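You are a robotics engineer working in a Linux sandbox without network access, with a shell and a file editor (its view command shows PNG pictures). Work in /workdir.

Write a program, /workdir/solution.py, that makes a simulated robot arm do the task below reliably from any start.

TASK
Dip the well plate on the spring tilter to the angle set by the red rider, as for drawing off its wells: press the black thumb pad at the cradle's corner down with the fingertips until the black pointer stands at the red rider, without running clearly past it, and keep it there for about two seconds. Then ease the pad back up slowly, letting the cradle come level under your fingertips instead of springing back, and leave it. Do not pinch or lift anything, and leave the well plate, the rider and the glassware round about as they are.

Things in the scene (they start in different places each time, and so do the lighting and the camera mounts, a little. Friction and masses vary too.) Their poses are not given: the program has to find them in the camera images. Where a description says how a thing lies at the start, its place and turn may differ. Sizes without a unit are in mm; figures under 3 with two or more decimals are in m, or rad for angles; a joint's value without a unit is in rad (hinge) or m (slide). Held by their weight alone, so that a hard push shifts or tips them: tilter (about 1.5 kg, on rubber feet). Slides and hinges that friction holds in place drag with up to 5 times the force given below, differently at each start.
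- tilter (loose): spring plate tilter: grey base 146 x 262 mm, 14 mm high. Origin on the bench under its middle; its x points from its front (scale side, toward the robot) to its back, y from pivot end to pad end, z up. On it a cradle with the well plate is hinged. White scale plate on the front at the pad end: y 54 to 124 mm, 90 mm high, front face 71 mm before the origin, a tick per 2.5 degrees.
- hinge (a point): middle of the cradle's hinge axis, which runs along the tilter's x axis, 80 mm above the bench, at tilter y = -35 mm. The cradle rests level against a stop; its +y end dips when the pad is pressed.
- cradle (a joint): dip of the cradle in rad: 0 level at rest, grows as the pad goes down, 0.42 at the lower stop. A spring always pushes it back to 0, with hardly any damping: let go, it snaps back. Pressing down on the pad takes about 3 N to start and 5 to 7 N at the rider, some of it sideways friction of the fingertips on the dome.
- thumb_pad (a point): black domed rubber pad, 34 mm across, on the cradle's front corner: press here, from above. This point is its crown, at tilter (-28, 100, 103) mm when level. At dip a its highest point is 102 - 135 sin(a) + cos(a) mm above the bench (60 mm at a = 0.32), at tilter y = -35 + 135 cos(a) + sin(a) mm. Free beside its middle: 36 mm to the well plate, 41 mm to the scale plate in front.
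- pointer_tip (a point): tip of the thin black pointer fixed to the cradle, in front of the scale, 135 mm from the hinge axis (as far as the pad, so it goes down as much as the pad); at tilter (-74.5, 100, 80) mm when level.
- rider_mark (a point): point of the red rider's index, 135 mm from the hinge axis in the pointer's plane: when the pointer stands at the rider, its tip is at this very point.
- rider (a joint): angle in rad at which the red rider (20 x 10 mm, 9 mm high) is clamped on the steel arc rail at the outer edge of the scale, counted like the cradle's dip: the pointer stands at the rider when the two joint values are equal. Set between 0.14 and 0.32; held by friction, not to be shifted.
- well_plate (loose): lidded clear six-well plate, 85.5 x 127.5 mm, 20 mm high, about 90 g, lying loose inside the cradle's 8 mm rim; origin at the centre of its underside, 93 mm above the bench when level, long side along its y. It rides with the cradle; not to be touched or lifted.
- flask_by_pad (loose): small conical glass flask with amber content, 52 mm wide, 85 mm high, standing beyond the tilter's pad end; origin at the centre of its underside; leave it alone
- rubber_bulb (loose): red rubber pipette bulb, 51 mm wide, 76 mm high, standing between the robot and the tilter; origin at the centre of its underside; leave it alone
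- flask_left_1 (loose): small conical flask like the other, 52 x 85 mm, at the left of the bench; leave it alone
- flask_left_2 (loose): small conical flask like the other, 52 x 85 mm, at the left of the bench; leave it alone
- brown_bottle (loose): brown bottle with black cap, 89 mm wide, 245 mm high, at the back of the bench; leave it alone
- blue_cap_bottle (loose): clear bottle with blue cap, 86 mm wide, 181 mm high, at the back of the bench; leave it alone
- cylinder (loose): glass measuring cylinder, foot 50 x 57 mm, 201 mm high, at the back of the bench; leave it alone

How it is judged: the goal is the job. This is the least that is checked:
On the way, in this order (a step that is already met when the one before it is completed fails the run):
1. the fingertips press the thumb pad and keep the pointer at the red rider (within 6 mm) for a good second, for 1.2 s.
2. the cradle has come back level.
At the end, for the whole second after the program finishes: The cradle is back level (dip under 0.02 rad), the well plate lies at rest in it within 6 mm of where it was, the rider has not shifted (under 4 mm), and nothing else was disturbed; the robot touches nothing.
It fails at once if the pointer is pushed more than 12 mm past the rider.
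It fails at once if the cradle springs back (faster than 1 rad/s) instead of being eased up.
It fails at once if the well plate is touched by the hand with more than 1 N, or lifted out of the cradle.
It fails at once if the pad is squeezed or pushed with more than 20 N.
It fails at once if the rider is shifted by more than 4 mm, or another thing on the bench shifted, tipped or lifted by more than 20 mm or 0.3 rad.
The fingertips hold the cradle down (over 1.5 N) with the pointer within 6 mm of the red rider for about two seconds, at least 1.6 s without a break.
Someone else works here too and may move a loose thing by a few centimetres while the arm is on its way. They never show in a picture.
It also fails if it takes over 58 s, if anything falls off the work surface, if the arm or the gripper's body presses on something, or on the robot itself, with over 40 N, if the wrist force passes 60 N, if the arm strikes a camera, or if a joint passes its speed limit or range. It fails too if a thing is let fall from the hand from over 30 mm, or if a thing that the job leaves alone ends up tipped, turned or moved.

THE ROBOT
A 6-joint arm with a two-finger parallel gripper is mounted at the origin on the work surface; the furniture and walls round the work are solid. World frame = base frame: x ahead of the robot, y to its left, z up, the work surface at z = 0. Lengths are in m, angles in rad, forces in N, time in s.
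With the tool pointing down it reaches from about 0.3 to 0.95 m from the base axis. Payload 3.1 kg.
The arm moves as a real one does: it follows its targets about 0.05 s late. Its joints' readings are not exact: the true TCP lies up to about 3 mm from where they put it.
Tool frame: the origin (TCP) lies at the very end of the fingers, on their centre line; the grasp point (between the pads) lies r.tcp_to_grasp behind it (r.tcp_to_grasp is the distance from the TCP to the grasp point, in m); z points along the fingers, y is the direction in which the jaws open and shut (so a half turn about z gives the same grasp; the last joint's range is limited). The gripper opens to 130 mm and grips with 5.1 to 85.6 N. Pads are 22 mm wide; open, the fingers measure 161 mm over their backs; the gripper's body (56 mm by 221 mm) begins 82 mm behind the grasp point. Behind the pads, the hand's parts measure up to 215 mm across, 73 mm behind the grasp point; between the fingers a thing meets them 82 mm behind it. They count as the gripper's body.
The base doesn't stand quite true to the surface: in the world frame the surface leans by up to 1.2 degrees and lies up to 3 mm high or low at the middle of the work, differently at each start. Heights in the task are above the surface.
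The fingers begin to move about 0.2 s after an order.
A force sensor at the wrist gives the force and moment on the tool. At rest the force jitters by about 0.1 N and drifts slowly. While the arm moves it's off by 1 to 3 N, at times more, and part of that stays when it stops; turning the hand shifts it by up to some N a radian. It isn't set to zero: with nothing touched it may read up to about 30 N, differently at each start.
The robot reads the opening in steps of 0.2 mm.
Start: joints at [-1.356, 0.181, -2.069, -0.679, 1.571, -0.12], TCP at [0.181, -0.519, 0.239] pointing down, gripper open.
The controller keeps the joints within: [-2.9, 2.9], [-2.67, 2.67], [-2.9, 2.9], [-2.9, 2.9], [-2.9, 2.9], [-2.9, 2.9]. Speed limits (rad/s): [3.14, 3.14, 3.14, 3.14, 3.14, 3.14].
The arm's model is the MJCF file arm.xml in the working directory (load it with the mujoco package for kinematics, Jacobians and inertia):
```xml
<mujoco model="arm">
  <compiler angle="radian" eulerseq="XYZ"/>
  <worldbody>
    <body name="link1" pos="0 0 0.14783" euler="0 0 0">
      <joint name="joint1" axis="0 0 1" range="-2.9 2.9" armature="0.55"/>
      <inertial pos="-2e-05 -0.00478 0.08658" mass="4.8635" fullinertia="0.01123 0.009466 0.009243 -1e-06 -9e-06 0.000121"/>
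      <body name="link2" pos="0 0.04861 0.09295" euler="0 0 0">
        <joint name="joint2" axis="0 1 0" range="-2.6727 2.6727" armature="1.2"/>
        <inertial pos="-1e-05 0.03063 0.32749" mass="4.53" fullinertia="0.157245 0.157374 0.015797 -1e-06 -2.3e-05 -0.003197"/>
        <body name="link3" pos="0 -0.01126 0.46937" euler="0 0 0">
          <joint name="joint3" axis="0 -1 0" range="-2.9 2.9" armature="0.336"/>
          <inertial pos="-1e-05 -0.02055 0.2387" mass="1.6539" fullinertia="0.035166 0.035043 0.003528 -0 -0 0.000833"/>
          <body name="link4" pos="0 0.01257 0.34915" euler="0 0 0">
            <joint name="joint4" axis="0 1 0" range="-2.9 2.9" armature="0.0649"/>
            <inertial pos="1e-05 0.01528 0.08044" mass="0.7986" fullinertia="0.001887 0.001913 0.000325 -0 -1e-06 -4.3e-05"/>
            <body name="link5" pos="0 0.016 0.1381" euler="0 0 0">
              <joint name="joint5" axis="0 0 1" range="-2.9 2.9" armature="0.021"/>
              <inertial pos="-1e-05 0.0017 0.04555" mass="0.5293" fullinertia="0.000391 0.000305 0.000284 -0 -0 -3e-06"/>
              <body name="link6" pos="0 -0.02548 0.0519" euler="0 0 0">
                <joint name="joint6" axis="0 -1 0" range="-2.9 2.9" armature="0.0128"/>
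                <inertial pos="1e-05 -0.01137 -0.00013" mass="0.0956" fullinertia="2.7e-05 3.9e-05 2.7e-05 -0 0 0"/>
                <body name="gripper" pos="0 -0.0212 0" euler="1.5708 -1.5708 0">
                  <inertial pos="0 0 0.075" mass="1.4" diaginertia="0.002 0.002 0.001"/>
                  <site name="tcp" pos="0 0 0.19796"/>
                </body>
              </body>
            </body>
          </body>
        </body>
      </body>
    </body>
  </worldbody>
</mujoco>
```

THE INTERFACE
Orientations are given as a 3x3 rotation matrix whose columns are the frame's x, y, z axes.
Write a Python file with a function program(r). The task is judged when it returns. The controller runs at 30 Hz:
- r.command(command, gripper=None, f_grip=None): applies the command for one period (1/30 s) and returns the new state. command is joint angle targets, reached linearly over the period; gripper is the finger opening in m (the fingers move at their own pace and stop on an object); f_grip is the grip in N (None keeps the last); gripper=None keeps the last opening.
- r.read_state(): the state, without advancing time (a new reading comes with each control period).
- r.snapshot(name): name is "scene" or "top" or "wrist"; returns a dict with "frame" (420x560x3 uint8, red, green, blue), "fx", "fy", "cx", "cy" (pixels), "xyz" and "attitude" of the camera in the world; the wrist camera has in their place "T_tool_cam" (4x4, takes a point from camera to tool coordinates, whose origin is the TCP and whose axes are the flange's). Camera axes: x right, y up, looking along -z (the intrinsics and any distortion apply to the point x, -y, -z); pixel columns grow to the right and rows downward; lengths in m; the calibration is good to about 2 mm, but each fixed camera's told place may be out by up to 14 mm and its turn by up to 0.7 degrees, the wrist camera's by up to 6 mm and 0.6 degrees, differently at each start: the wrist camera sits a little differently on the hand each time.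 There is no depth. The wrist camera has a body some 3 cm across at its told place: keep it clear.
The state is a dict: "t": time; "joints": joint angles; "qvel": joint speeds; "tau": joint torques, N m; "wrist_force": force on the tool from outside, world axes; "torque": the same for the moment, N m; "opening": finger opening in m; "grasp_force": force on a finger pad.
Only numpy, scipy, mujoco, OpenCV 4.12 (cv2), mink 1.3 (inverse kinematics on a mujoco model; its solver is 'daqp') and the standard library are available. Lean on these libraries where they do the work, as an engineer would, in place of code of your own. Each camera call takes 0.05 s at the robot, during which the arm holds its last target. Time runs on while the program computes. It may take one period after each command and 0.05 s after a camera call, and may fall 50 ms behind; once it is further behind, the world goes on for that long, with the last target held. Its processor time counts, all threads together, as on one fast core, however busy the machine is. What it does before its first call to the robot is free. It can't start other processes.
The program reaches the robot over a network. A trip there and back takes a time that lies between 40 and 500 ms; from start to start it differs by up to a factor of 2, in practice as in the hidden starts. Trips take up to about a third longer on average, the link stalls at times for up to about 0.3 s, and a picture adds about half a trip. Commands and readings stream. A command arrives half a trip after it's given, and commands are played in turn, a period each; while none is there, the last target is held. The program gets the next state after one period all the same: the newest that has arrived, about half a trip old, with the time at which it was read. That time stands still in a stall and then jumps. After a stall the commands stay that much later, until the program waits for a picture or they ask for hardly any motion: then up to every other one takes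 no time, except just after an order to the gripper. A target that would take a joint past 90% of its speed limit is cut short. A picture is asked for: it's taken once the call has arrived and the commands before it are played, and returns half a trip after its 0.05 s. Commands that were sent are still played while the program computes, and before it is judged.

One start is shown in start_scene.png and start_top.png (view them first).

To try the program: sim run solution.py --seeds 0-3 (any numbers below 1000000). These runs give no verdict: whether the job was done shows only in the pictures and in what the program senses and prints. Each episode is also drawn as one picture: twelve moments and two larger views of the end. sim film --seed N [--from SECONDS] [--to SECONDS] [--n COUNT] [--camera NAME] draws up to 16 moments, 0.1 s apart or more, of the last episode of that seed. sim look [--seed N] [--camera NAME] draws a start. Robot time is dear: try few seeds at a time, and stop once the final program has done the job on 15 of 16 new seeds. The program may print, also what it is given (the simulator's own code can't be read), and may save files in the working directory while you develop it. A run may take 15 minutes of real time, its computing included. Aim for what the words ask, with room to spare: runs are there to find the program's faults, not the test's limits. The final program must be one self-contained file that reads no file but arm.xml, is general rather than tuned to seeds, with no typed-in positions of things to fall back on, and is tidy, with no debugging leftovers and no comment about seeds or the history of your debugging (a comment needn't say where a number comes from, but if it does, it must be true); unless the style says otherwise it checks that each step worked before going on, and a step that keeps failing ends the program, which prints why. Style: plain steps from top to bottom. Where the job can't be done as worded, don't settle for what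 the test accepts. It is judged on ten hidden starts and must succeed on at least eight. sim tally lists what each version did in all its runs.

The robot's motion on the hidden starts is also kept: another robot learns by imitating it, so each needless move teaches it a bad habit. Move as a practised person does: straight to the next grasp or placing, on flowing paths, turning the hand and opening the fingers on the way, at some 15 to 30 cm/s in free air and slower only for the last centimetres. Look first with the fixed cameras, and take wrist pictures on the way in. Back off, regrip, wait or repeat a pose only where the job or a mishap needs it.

View /workdir/start_scene.png

View /workdir/start_top.png

```bash
cd /workdir; ls -la; cat arm.xml; sim --help; sim run --help; sim look --help; sim film --help; nproc; python -V
```

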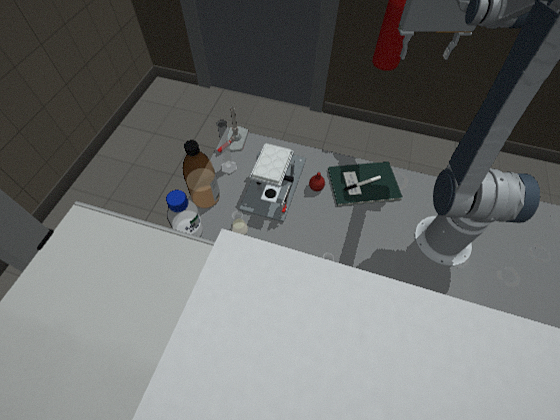

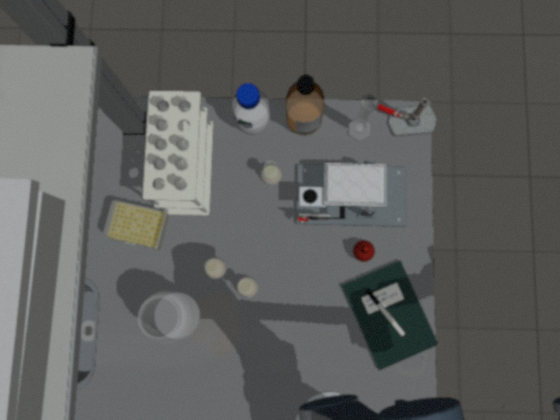

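```text
total 720
drwxr-xr-x  3 agent agent   4096 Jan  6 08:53 .
drwxr-xr-x 23 root  root    4096 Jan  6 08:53 ..
-rw-r--r--  1 agent agent   2080 Jan  1  1970 arm.xml
drwxr-xr-x  2 agent agent   4096 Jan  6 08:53 pics
-rw-r--r--  1 agent agent 384127 Jan  1  1970 start_scene.png
-rw-r--r--  1 agent agent 333737 Jan  1  1970 start_top.png
<mujoco model="arm">
  <compiler angle="radian" eulerseq="XYZ"/>
  <worldbody>
    <body name="link1" pos="0 0 0.14783" euler="0 0 0">
      <joint name="joint1" axis="0 0 1" range="-2.9 2.9" armature="0.55"/>
      <inertial pos="-2e-05 -0.00478 0.08658" mass="4.8635" fullinertia="0.01123 0.009466 0.009243 -1e-06 -9e-06 0.000121"/>
      <body name="link2" pos="0 0.04861 0.09295" euler="0 0 0">
        <joint name="joint2" axis="0 1 0" range="-2.6727 2.6727" armature="1.2"/>
        <inertial pos="-1e-05 0.03063 0.32749" mass="4.53" fullinertia="0.157245 0.157374 0.015797 -1e-06 -2.3e-05 -0.003197"/>
        <body name="link3" pos="0 -0.01126 0.46937" euler="0 0 0">
          <joint name="joint3" axis="0 -1 0" range="-2.9 2.9" armature="0.336"/>
          <inertial pos="-1e-05 -0.02055 0.2387" mass="1.6539" fullinertia="0.035166 0.035043 0.003528 -0 -0 0.000833"/>
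          <body name="link4" pos="0 0.01257 0.34915" euler="0 0 0">
            <joint name="joint4" axis="0 1 0" range="-2.9 2.9" armature="0.0649"/>
            <inertial pos="1e-05 0.01528 0.08044" mass="0.7986" fullinertia="0.001887 0.001913 0.000325 -0 -1e-06 -4.3e-05"/>
            <body name="link5" pos="0 0.016 0.1381" euler="0 0 0">
              <joint name="joint5" axis="0 0 1" range="-2.9 2.9" armature="0.021"/>
              <inertial pos="-1e-05 0.0017 0.04555" mass="0.5293" fullinertia="0.000391 0.000305 0.000284 -0 -0 -3e-06"/>
              <body name="link6" pos="0 -0.02548 0.0519" euler="0 0 0">
                <joint name="joint6" axis="0 -1 0" range="-2.9 2.9" armature="0.0128"/>
                <inertial pos="1e-05 -0.01137 -0.00013" mass="0.0956" fullinertia="2.7e-05 3.9e-05 2.7e-05 -0 0 0"/>
                <body name="gripper" pos="0 -0.0212 0" euler="1.5708 -1.5708 0">
                  <inertial pos="0 0 0.075" mass="1.4" diaginertia="0.002 0.002 0.001"/>
                  <site name="tcp" pos="0 0 0.19796"/>
                </body>
              </body>
            </body>
          </body>
        </body>
      </body>
    </body>
  </worldbody>
</mujoco>usage: sim [-h] {run,look,film,tally} ...

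positional arguments:
  {run,look,film,tally}

options:
  -h, --help            show this help message and exit
usage: sim run [-h] [--seeds SEEDS] [--film] program

positional arguments:
  program

options:
  -h, --help     show this help message and exit
  --seeds SEEDS
  --film
usage: sim look [-h] [--seed SEED] [--camera CAMERA]

options:
  -h, --help       show this help message and exit
  --seed SEED
  --camera CAMERA
usage: sim film [-h] [--seed SEED] [--from START] [--to STOP] [--n N]
                [--camera CAMERA]

options:
  -h, --help       show this help message and exit
  --seed SEED
  --from START
  --to STOP
  --n N
  --camera CAMERA
4
Python 3.13.15
```

```bash
cd /workdir; mkdir -p dev data; cat > dev/grab.py <<'E'
import numpy as np, pickle, time, os
def program(r):
    d={}
    s=r.read_state(); print(s, r.tcp_to_grasp, [a for a in dir(r) if not a.startswith('_')])
    for n in ['top','scene','wrist']:
        d[n]=r.snapshot(n)
        print(n,{k:v for k,v in d[n].items() if k!='frame'}, r.read_state()['t'])
    pickle.dump(d,open('data/g_%d.pkl'%int(time.time()*1000),'wb'))
E
sim run dev/grab.py --seeds 0-1; ls data pics; sim look --seed 2 --camera top; sim look --seed 0 --camera wrist
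```

```text
seed 0: ran (2.57 s)
  peaks (forces smoothed over 0.04 s; joint_speed as a share of its limit): {'wrist_N': 0.02, 'joint_speed': 0.0}
  printed:
    {'t': 0.0, 'joints': array([-1.35614287,  0.18080252, -2.06936741, -0.67678293,  1.57106549,
           -0.12010662]), 'qvel': array([ 2.34889962e-04, -3.55029180e-04, -1.66810353e-04,  8.88104954e-05,
           -6.41075964e-04,  9.97883719e-05]), 'tau': array([-1.91219994e+00, -2.59993633e+01,  1.86426103e+01, -4.50374581e+00,
           -5.62887268e-03,  1.46886945e-02]), 'wrist_force': array([  9.52130912,  18.49664071, -30.99441883]), 'torque': array([ 0.60964254, -0.02502933,  0.17298562]), 'grasp_force': 0.0, 'opening': 0.130296} 0.0115 ['MotionError', 'command', 'read_state', 'snapshot', 'tcp_to_grasp']
    top {'fx': 584.4169332178947, 'fy': 584.4169332178947, 'cx': 283.9440410818985, 'cy': 209.75544780626998, 'xyz': array([0.30776579, 0.09924717, 1.39171132]), 'attitude': array([[-0.00307621,  0.98745328, -0.15788145],
           [-0.99994984, -0.00454239, -0.00892657],
           [-0.00953173,  0.15784607,  0.98741773]])} 0.2667
    scene {'fx': 335.1983362986211, 'fy': 335.1983362986211, 'cx': 275.3079100208569, 'cy': 207.9545258948108, 'xyz': array([0.34801761, 0.53092019, 0.88003383]), 'attitude': array([[-0.9677373 ,  0.21078974, -0.13802968],
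           [-0.2516884 , -0.83421891,  0.49064423],
           [-0.0117242 ,  0.5095552 ,  0.86035809]])} 0.725
    wrist {'fx': 418.37228120465676, 'fy': 418.37228120465676, 'cx': 271.2247321240635, 'cy': 205.9233439952396, 'T_tool_cam': array([[-5.66999105e-04,  9.62473298e-01,  2.71375807e-01,
             7.95419732e-02],
           [ 9.99999189e-01,  8.55207578e-04, -9.43768038e-04,
            -2.19427496e-02],
           [-1.14043418e-03,  2.71375052e-01, -9.62473003e-01,
            -1.77682171e-01],
           [ 0.00000000e+00,  0.00000000e+00,  0.00000000e+00,
             1.00000000e+00]])} 1.1417
seed 1: ran (2.69 s)
  peaks (forces smoothed over 0.04 s; joint_speed as a share of its limit): {'wrist_N': 0.34, 'joint_speed': 0.0}
  printed:
    {'t': 0.0, 'joints': array([-1.35761077,  0.18484073, -2.07348244, -0.67692339,  1.56838574,
           -0.12012149]), 'qvel': array([-0.00037806,  0.00277344, -0.00333619,  0.00236255,  0.00087118,
            0.00069243]), 'tau': array([  0.38231966, -21.74979019,  14.66858387,  -4.38926501,
             0.28583446,   0.03423243]), 'wrist_force': array([  2.8087951 , -17.49315393,  -7.98854641]), 'torque': array([ 0.04558692, -0.00554106,  0.03721798]), 'grasp_force': 0.0, 'opening': 0.130296} 0.0115 ['MotionError', 'command', 'read_state', 'snapshot', 'tcp_to_grasp']
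    top {'fx': 584.4169332178947, 'fy': 584.4169332178947, 'cx': 283.9440410818985, 'cy': 209.75544780626998, 'xyz': array([0.32000911, 0.10857841, 1.38107193]), 'attitude': array([[-1.88645867e-02,  9.92810761e-01, -1.18198650e-01],
           [-9.99822009e-01, -1.86991970e-02,  2.50819285e-03],
           [ 2.79941018e-04,  1.18224927e-01,  9.92986802e-01]])} 0.325
    scene {'fx': 335.1983362986211, 'fy': 335.1983362986211, 'cx': 275.3079100208569, 'cy': 207.9545258948108, 'xyz': array([0.38171992, 0.56236128, 0.86887411]), 'attitude': array([[-0.94368373,  0.28932703, -0.16047085],
           [-0.33066717, -0.80872113,  0.48644563],
           [ 0.0109657 ,  0.51211327,  0.85884792]])} 0.7917
    wrist {'fx': 418.37228120465676, 'fy': 418.37228120465676, 'cx': 271.2247321240635, 'cy': 205.9233439952396, 'T_tool_cam': array([[-5.66999105e-04,  9.62473298e-01,  2.71375807e-01,
             7.95421178e-02],
           [ 9.99999189e-01,  8.55207578e-04, -9.43768038e-04,
            -2.19445755e-02],
           [-1.14043418e-03,  2.71375052e-01, -9.62473003e-01,
            -1.77680291e-01],
           [ 0.00000000e+00,  0.00000000e+00,  0.00000000e+00,
             1.00000000e+00]])} 1.25
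2 run
data:
g_1799225679273.pkl
g_1799225679388.pkl

pics:
picture: /workdir/pics/look_1.png
picture: /workdir/pics/look_2.png
```

```bash
cd /workdir; ls -R pics; cat > dev/show.py <<'E'
import pickle,glob,cv2,numpy as np
rows=[]
for f in sorted(glob.glob('data/g_*')):
    d=pickle.load(open(f,'rb'))
    a=cv2.resize(d['top']['frame'][120:280,240:440],None,fx=4,fy=4,interpolation=cv2.INTER_CUBIC)
    b=cv2.resize(d['scene']['frame'][110:270,180:380],None,fx=4,fy=4,interpolation=cv2.INTER_CUBIC)
    rows.append(np.hstack([a,b]))
cv2.imwrite('pics/z.png',np.vstack(rows)[...,::-1])
E
python dev/show.py
```

View /workdir/pics/z.png

View /workdir/pics/look_1.png

View /workdir/pics/look_2.png

```text
pics:
look_1.png
look_2.png
```

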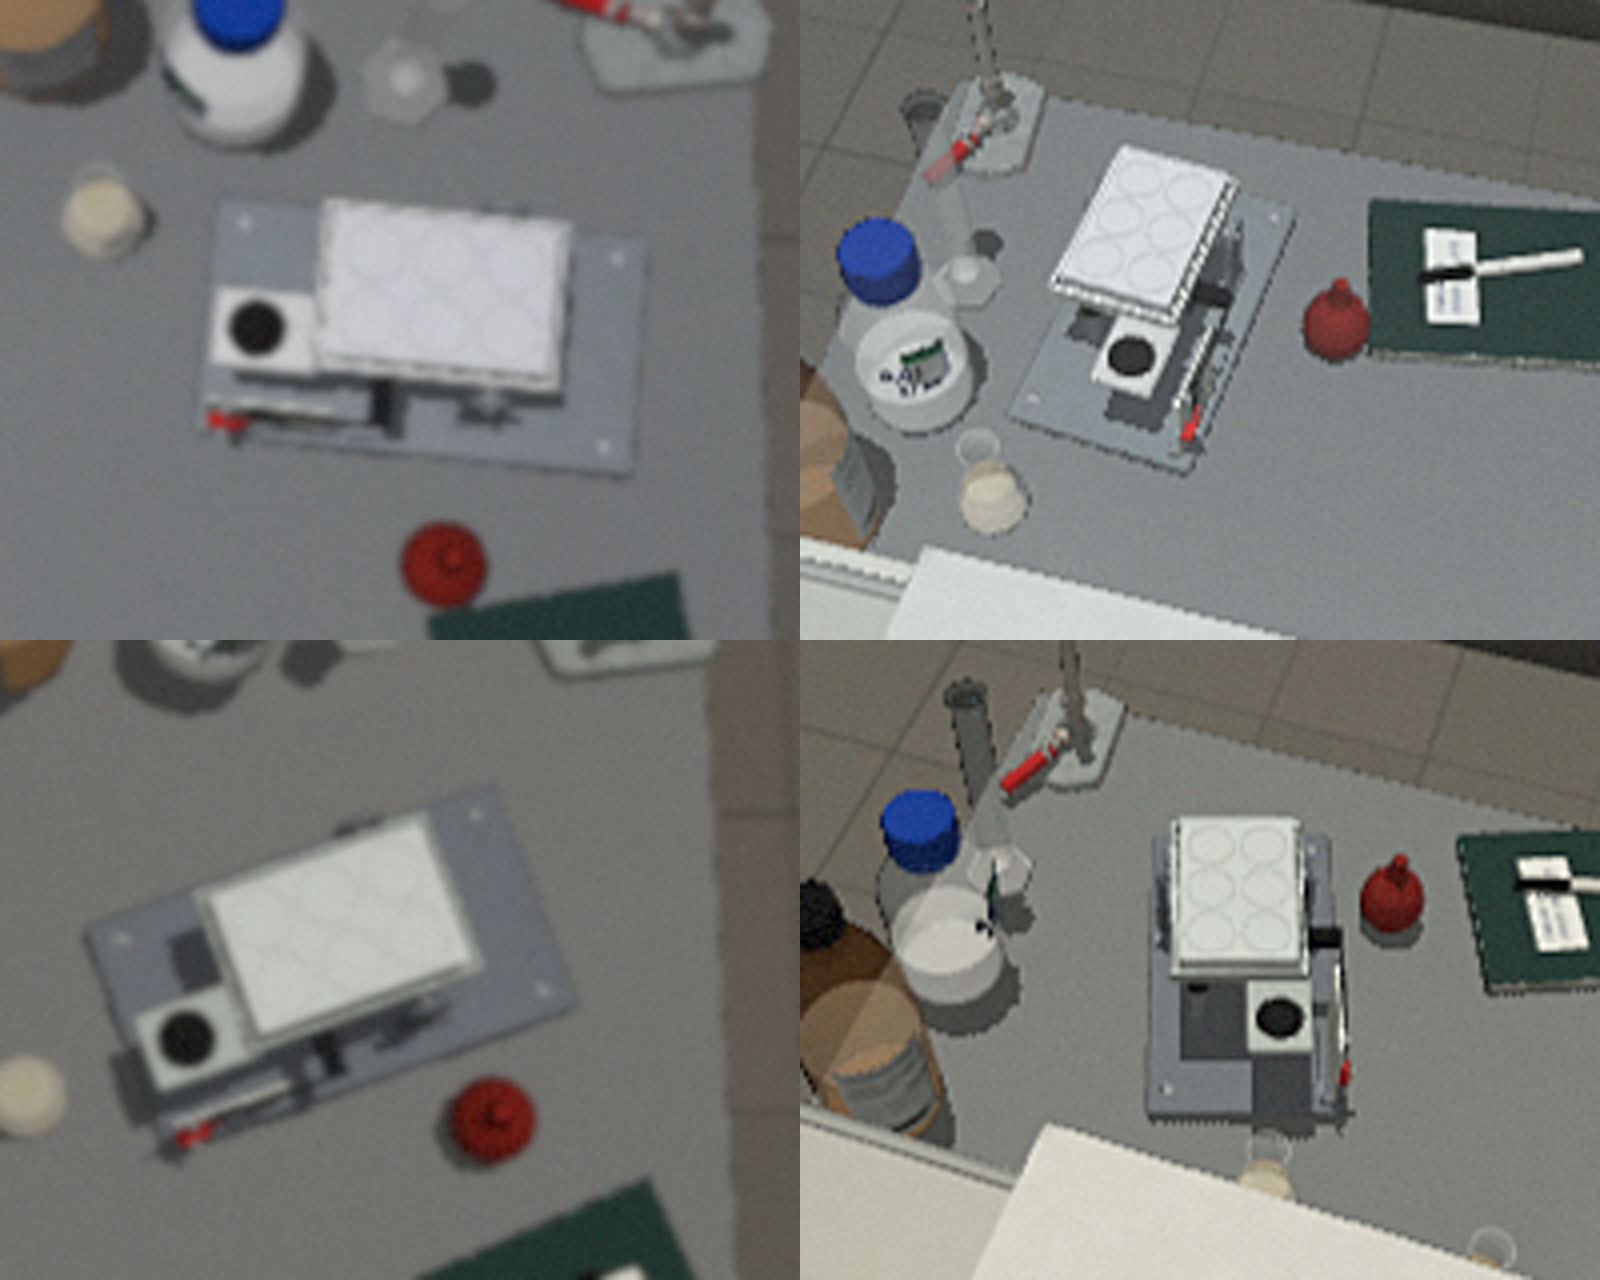

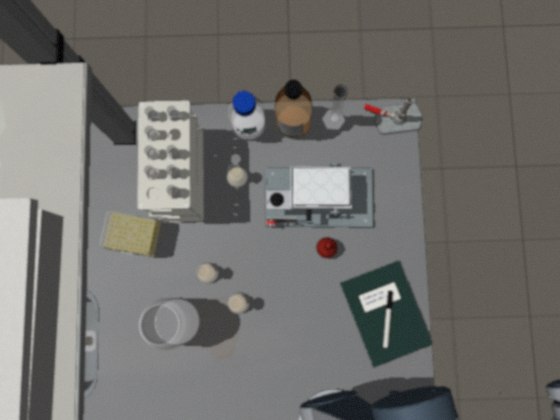

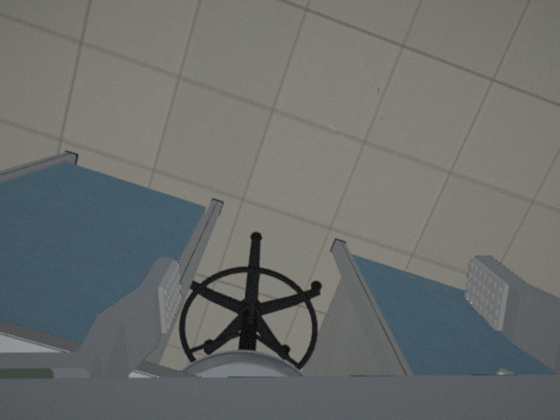

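```bash
cd /workdir; cat > dev/common.py <<'E'
import numpy as np, cv2, mujoco, mink
from scipy.spatial.transform import Rotation as Rot, Slerp
model=mujoco.MjModel.from_xml_path('arm.xml')
cfg=mink.Configuration(model)
task=mink.FrameTask('tcp','site',1.0,0.3)
def pose(R,p):
    T=np.eye(4);T[:3,:3]=R;T[:3,3]=p;return T
def fk(q):
    cfg.update(np.array(q)); return cfg.get_transform_frame_to_world('tcp','site').as_matrix()
def ik(T,q):
    cfg.update(np.array(q)); task.set_target(mink.SE3.from_matrix(T))
    for _ in range(30):
        cfg.integrate_inplace(mink.solve_ik(cfg,[task],1.0,'daqp',damping=1e-6),1.0)
        if np.linalg.norm(task.compute_error(cfg))<1e-5: break
    return cfg.q.copy()
def project(s,Twc,P):
    c=(P-Twc[:3,3])@Twc[:3,:3]
    return np.stack([s['cx']+s['fx']*c[...,0]/-c[...,2], s['cy']+s['fy']*c[...,1]/c[...,2]],-1)
def find_top(s,dbg=False):
    Twc=pose(s['attitude'],s['xyz']); res=0.002
    xs=np.arange(0.25,0.9,res); ys=np.arange(-0.4,0.45,res)
    X,Y=np.meshgrid(xs,ys,indexing='ij')
    uv=project(s,Twc,np.stack([X,Y,np.full_like(X,0.103)],-1)).astype(np.float32)
    g=cv2.remap(s['frame'].min(2),uv[...,0],uv[...,1],cv2.INTER_LINEAR).astype(np.float32)
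    n=55; a=np.arange(-n,n+1)*res; U,V=np.meshgrid(a,a,indexing='ij')
    best=(-1,)
    for yaw in np.radians(np.arange(-45,46,3)):
        x=np.cos(yaw)*U+np.sin(yaw)*V; y=-np.sin(yaw)*U+np.cos(yaw)*V+0.025
        t=np.full(U.shape,0.4,np.float32)
        t[(abs(x)<0.046)&(abs(y)<0.067)]=1
        t[(abs(x+0.028)<0.022)&(y>0.06)&(y<0.123)]=1
        t[np.hypot(x+0.028,y-0.1)<0.017]=0
        m=cv2.matchTemplate(g,t,cv2.TM_CCOEFF_NORMED)
        _,v,_,(j,i)=cv2.minMaxLoc(m)
        if v>best[0]: best=(v,yaw,xs[i+n]+0.025*np.sin(yaw),ys[j+n]-0.025*np.cos(yaw))
    return best
E
cat > dev/t1.py <<'E'
import sys;sys.path.insert(0,'dev')
from common import *
import pickle,glob,time
np.set_printoptions(precision=3,suppress=True)
print(fk([-1.356, 0.181, -2.069, -0.679, 1.571, -0.12]))
for f in sorted(glob.glob('data/g_*')):
    d=pickle.load(open(f,'rb')); t=time.time(); b=find_top(d['top']); print(b,time.time()-t)
    s=d['top'];T=pose(Rot.from_euler('z',b[1]).as_matrix(),[b[2],b[3],0])
    print(project(s,pose(s['attitude'],s['xyz']),(T@[-.028,.1,.103,1])[:3]))
E
python dev/t1.py
```

```text
[[ 0.329 -0.944  0.     0.181]
 [-0.944 -0.329  0.    -0.519]
 [-0.    -0.    -1.     0.238]
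 [ 0.     0.     0.     1.   ]]
(0.8808087706565857, np.float64(-0.10471975511965978), np.float64(0.5493867884183089), np.float64(-0.03486304738420651)) 0.18385815620422363
[303.307 201.648]
(0.8368578553199768, np.float64(0.3141592653589793), np.float64(0.5097254248593739), np.float64(0.014223587092621528)) 0.16636419296264648
[286.241 218.725]
```

```bash
cd /workdir; cat > dev/views.py <<'E'
import sys;sys.path.insert(0,'dev')
from common import *
import pickle,time
def hand(yaw,az,lean):
    a=yaw+np.radians(az); x=np.array([np.cos(a),np.sin(a),0]); z=np.array([0,0,-1.]); 
    R=np.stack([x,np.cross(z,x),z],1)
    return R@Rot.from_euler('y',-np.radians(lean)).as_matrix()
def program(r):
    d={'top':r.snapshot('top'),'scene':r.snapshot('scene'),'w':[]}
    v,yaw,x,y=find_top(d['top']); print(v,yaw,x,y)
    T=pose(Rot.from_euler('z',yaw).as_matrix(),[x,y,0]); d['T']=T
    q=r.read_state()['joints']; seed=np.array([0,0.2,-2,-0.7,1.57,-2.2])
    for i,(az,lean,p) in enumerate([(140,25,(-.10,.10,.20)),(140,20,(-.028,.1,.135)),(155,20,(-.028,.1,.135)),(155,10,(-.028,.1,.135)),(120,25,(-.028,.1,.135))]):
        q1=ik(pose(hand(yaw,az,lean),(T@[*p,1])[:3]),seed); seed=q1; print(q1.round(2))
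        q1=np.clip(q1,-2.85,2.85)
        n=100 if i==0 else 35
        for k in range(1,n+1):
            u=k/n; r.command(q+(q1-q)*(10*u**3-15*u**4+6*u**5),gripper=0.0,f_grip=10)
        q=q1
        for k in range(3): r.command(q)
        s=r.snapshot('wrist'); s['state']=r.read_state(); s['q']=q; d['w'].append(s)
    pickle.dump(d,open('data/v_%d.pkl'%int(time.time()*1000),'wb'))
E
sim run dev/views.py --seeds 2-3
cat > dev/show.py <<'E'
import pickle,glob,cv2,numpy as np
for k,f in enumerate(sorted(glob.glob('data/v_*'))):
    d=pickle.load(open(f,'rb'))
    ims=[s['frame'] for s in d['w']]+[d['top']['frame']]
    cv2.imwrite('pics/v%d.png'%k,np.vstack([np.hstack(ims[:3]),np.hstack(ims[3:])])[...,::-1])
E
python dev/show.py; ls pics
```

```text
seed 2: ran (12.27 s, 0.06 s of it while the program computed)
  peaks (forces smoothed over 0.04 s; joint_speed as a share of its limit): {'wrist_N': 3.62, 'joint_speed': 0.39}
  printed:
    0.8733096718788147 0.0 0.5520000000000003 0.01700000000000037
    [ 0.3   0.21 -2.56 -1.44  1.21 -2.19]
    [ 0.22  0.46 -2.41 -1.52  1.3  -2.25]
    [ 0.19  0.49 -2.46 -1.67  1.37 -2.55]
    [ 0.14  0.4  -2.36 -1.34  1.48 -2.57]
    [ 0.28  0.45 -2.35 -1.33  1.15 -1.83]
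seed 3: ran (12.93 s, 0.06 s of it while the program computed)
  peaks (forces smoothed over 0.04 s; joint_speed as a share of its limit): {'wrist_N': 1.38, 'joint_speed': 0.38}
  printed:
    0.8960691094398499 0.0 0.5520000000000003 0.01900000000000037
    [ 0.3   0.21 -2.55 -1.44  1.21 -2.19]
    [ 0.22  0.46 -2.41 -1.52  1.29 -2.25]
    [ 0.19  0.49 -2.46 -1.67  1.37 -2.54]
    [ 0.14  0.4  -2.36 -1.34  1.48 -2.57]
    [ 0.29  0.45 -2.34 -1.33  1.15 -1.83]
seed 2 drawn, picture: /workdir/pics/film_4_2.png
seed 3 drawn, picture: /workdir/pics/film_4_3.png
2 run
film_4_2.png
film_4_3.png
look_1.png
look_2.png
v0.png
v1.png
z.png
```

View /workdir/pics/v0.png

View /workdir/pics/v1.png

View /workdir/pics/film_4_2.png

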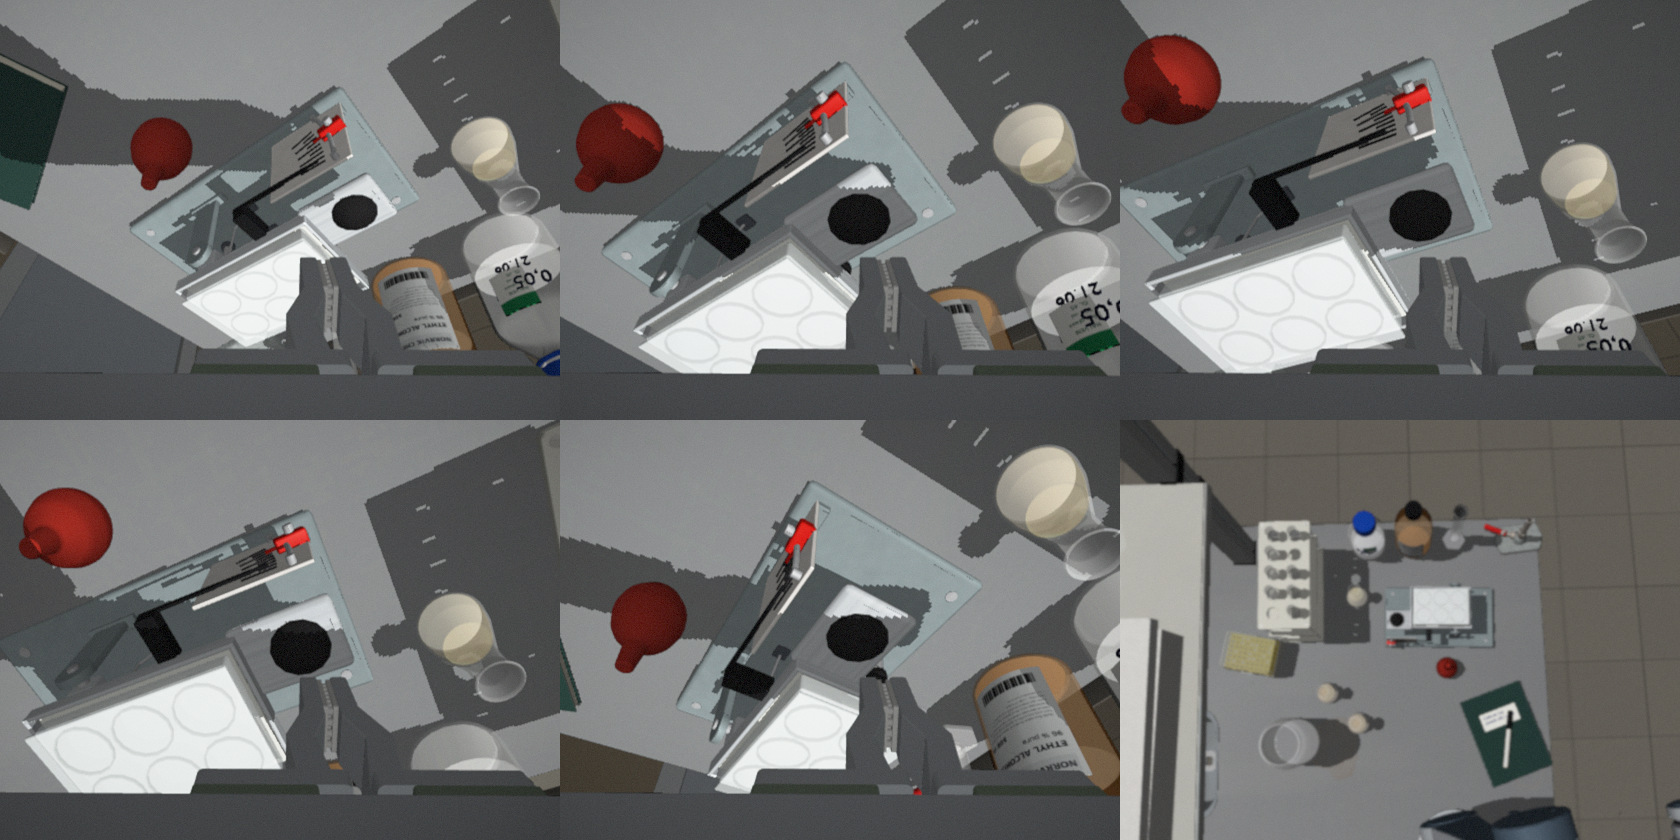

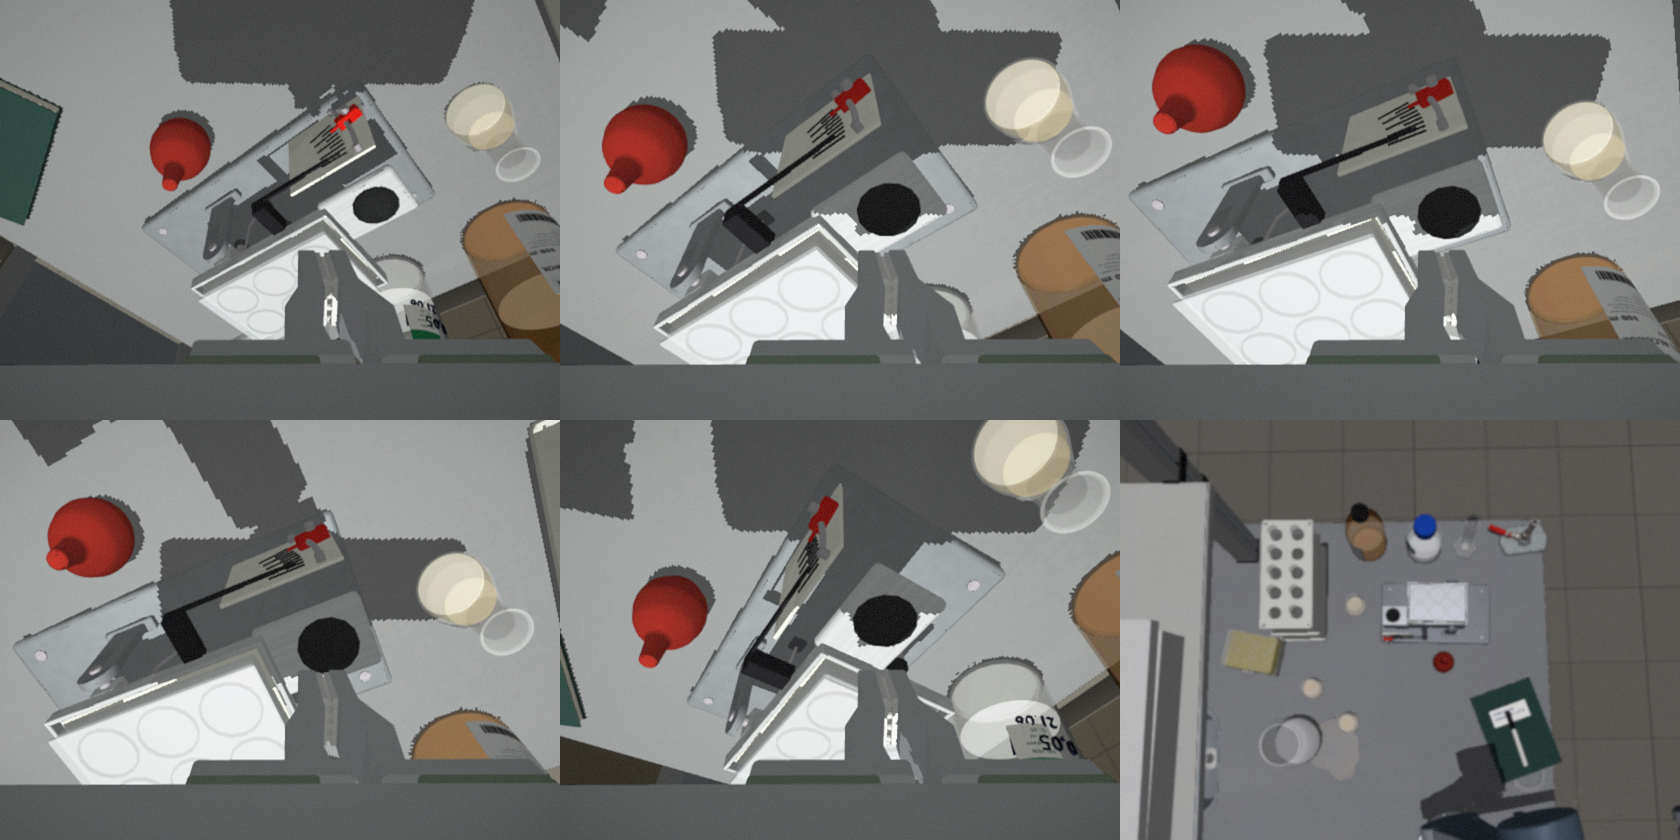

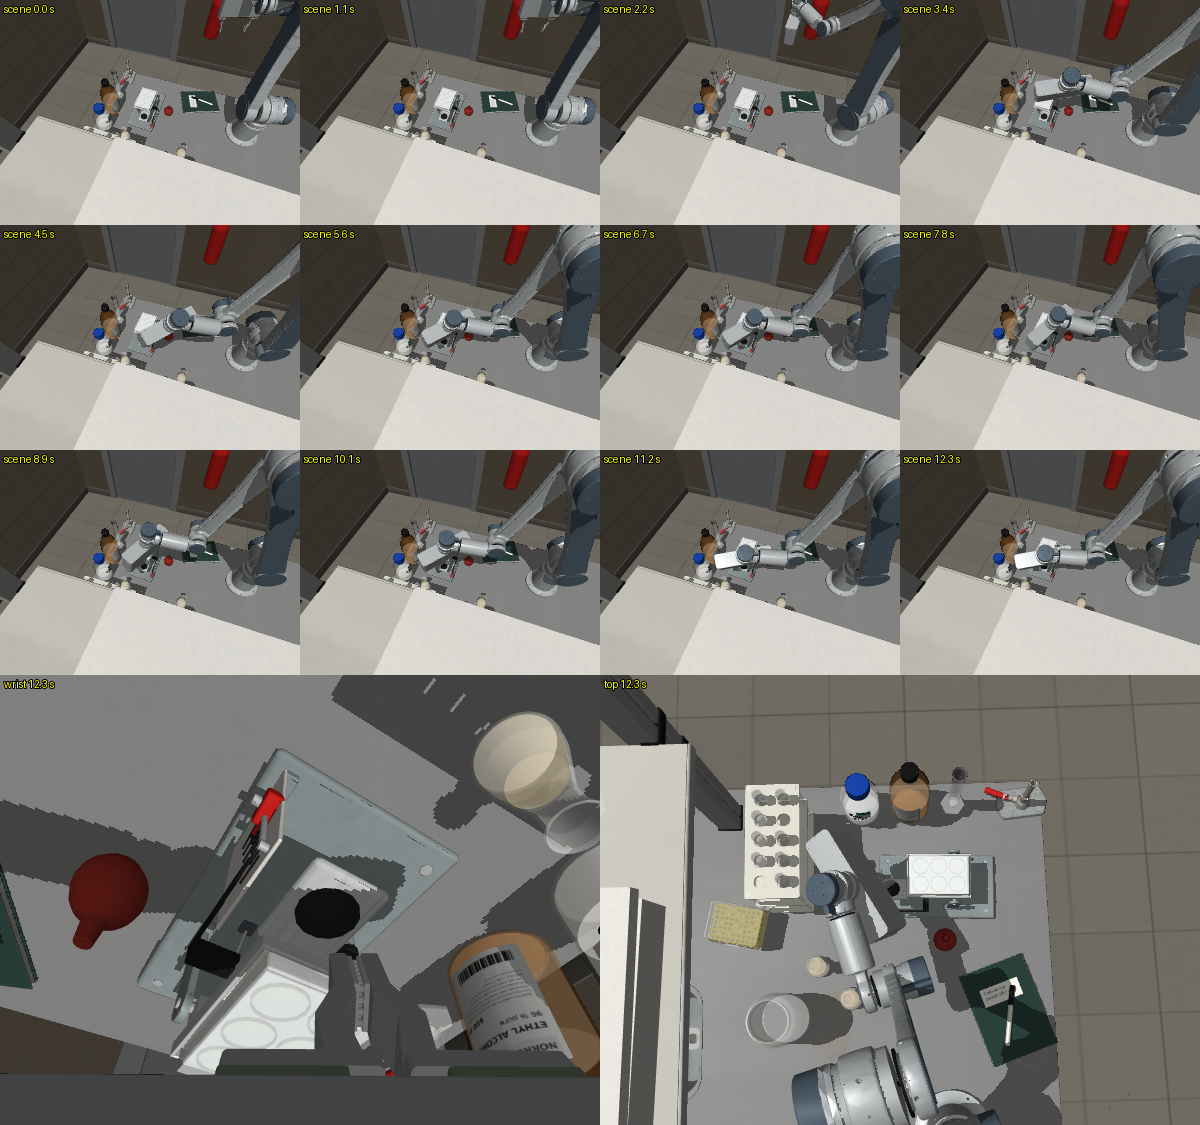

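```bash
cd /workdir; cat > dev/show2.py <<'E'
import pickle,glob,cv2,numpy as np
rows=[]
for k,f in enumerate(sorted(glob.glob('data/v_*'))):
    d=pickle.load(open(f,'rb'))
    rows.append(np.hstack([cv2.resize(d['w'][i]['frame'][60:260,120:350],None,fx=4,fy=4,interpolation=cv2.INTER_CUBIC) for i in (1,2)]))
im=(255*(np.vstack(rows)/255.)**0.6).astype(np.uint8)
cv2.imwrite('pics/z.png',im[...,::-1])
E
python dev/show2.py
```

View /workdir/pics/z.png

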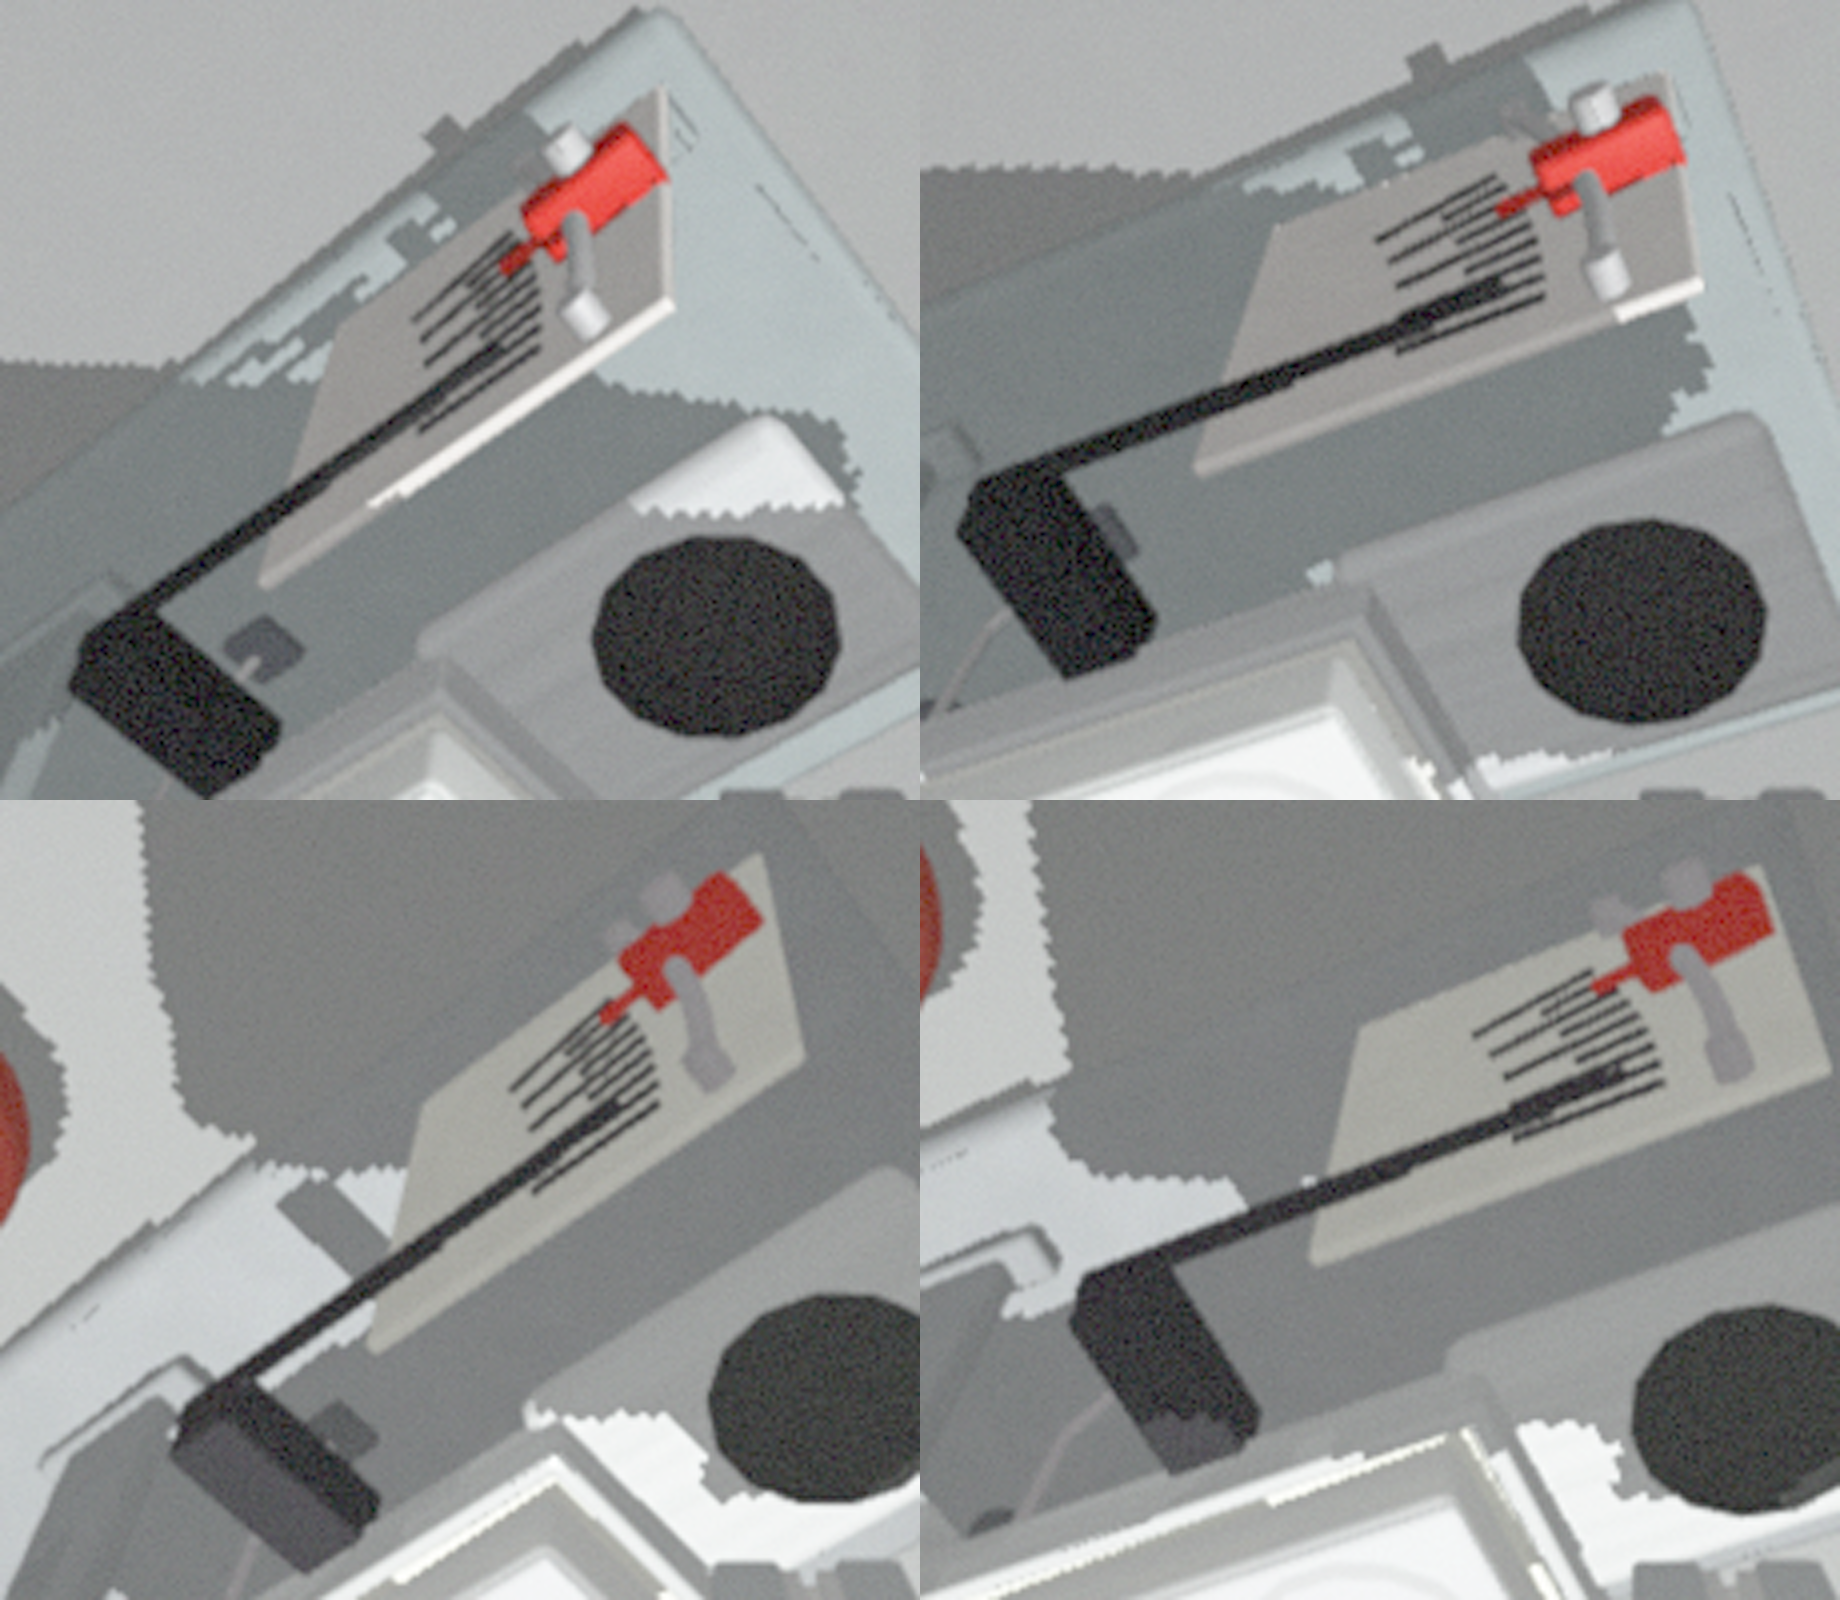

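```bash
cd /workdir; cat > dev/cal0.py <<'E'
import sys;sys.path.insert(0,'dev')
from common import *
import pickle,glob
from scipy.optimize import least_squares
np.set_printoptions(precision=1,suppress=True,linewidth=150)
D=[pickle.load(open(f,'rb')) for f in sorted(glob.glob('data/v_*'))]
P=np.array([[-71,54,90],[-71,124,90],[-71,54,14],[-71,124,14],[-74.5,100,80],[-28,100,96]])/1e3
obs={(0,1):[(258,580),(668,298),(340,325),(660,90),(500,352),(717,636)],(0,2):[(275,463),(775,277),(355,226),(745,76),(580,285),(722,621)],
(1,1):[(366,542),(800,252),(422,305),(760,53),(617,303),(834,598)],(1,2):[(388,455),(907,262),(440,226),(838,66),(700,270),(837,610)]}
out=[];out2=[]
for (k,i),o in obs.items():
    s=D[k]['w'][i]; C=fk(s['state']['joints'])@s['T_tool_cam']; o=(np.array(o)+.5)/4-.5+[120,60]
    def T(p): return D[k]['T']@pose(Rot.from_rotvec(p[3:]).as_matrix(),p[:3])
    def f(p): return np.r_[(project(s,np.linalg.inv(T(p))@C,P)-o).ravel(),p[3:5]/0.02]
    r=least_squares(f,np.zeros(6)); print(r.x[:3]*1e3,np.degrees(r.x[3:]),r.fun, (s['state']['joints']-s['q'])*1e3)
    Ct=np.linalg.inv(T(r.x))@C
    ys=np.arange(0,140,.15);zs=np.arange(100,10,-.15);Y,Z=np.meshgrid(ys,zs)
    uv=project(s,Ct,np.stack([Y*0-74.5,Y,Z],-1)/1e3).astype(np.float32)
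    im=cv2.remap(s['frame'],uv[...,0],uv[...,1],cv2.INTER_CUBIC); im=(255*(im/255.)**.6).astype(np.uint8)
    for y in range(0,140,10): cv2.line(im,(int(y/.15),0),(int(y/.15),600),(0,255,255),1)
    for z in range(10,100,10): cv2.line(im,(0,int((100-z)/.15)),(1000,int((100-z)/.15)),(0,255,255),1)
    out.append(im)
    g=s['frame'].max(2); print(np.percentile(g,[1,2,3,5,10,25,50,75]))
cv2.imwrite('pics/z.png',np.vstack([np.hstack(out[:2]),np.hstack(out[2:])])[...,::-1])
E
python dev/cal0.py
```

View /workdir/pics/z.png

```text
[-3.5 -8.5 -4.4] [ 0.6 -0.4 -2.1] [ 0.9 -0.1 -0.5  0.2 -0.3  0.6 -0.5 -0.7  1.  -1.3 -0.7  1.3  0.5 -0.4] [-0.1  0.2 -0.1 -0.2  0.3 -0. ]
[ 21.  39.  56.  66.  71.  76. 109. 146.]
[-2.6 -6.6 -5.1] [ 0.8 -0.6 -2. ] [ 0.3 -0.2 -0.2 -0.3  0.   0.8 -0.6 -1.1  1.4  0.1 -1.2  0.7  0.7 -0.6] [ 0.1 -0.1  0.2 -0.   0.  -0.2]
[ 20.  32.  56.  65.  70.  75.  90. 144.]
[ 2.1  6.1 -1.8] [-0.2 -1.  -2.2] [ 0.7  0.2 -0.8 -1.   0.3 -1.  -1.1  0.1  1.2 -0.1 -0.4  1.7 -0.2 -0.9] [-0.5  0.2 -0.1 -0.2 -0.1  0. ]
[ 29.  49.  66.  77.  80.  89. 128. 168.]
[ 2.4  7.1 -1.7] [-0.1 -1.1 -1.9] [ 0.6 -0.3 -0.9 -0.7  0.1 -0.1 -0.5 -0.8  1.3  0.5 -0.6  1.3 -0.1 -0.9] [-0.3 -0.   0.2 -0.  -0.  -0.2]
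[ 27.  47.  71.  77.  80.  89. 129. 168.]
```

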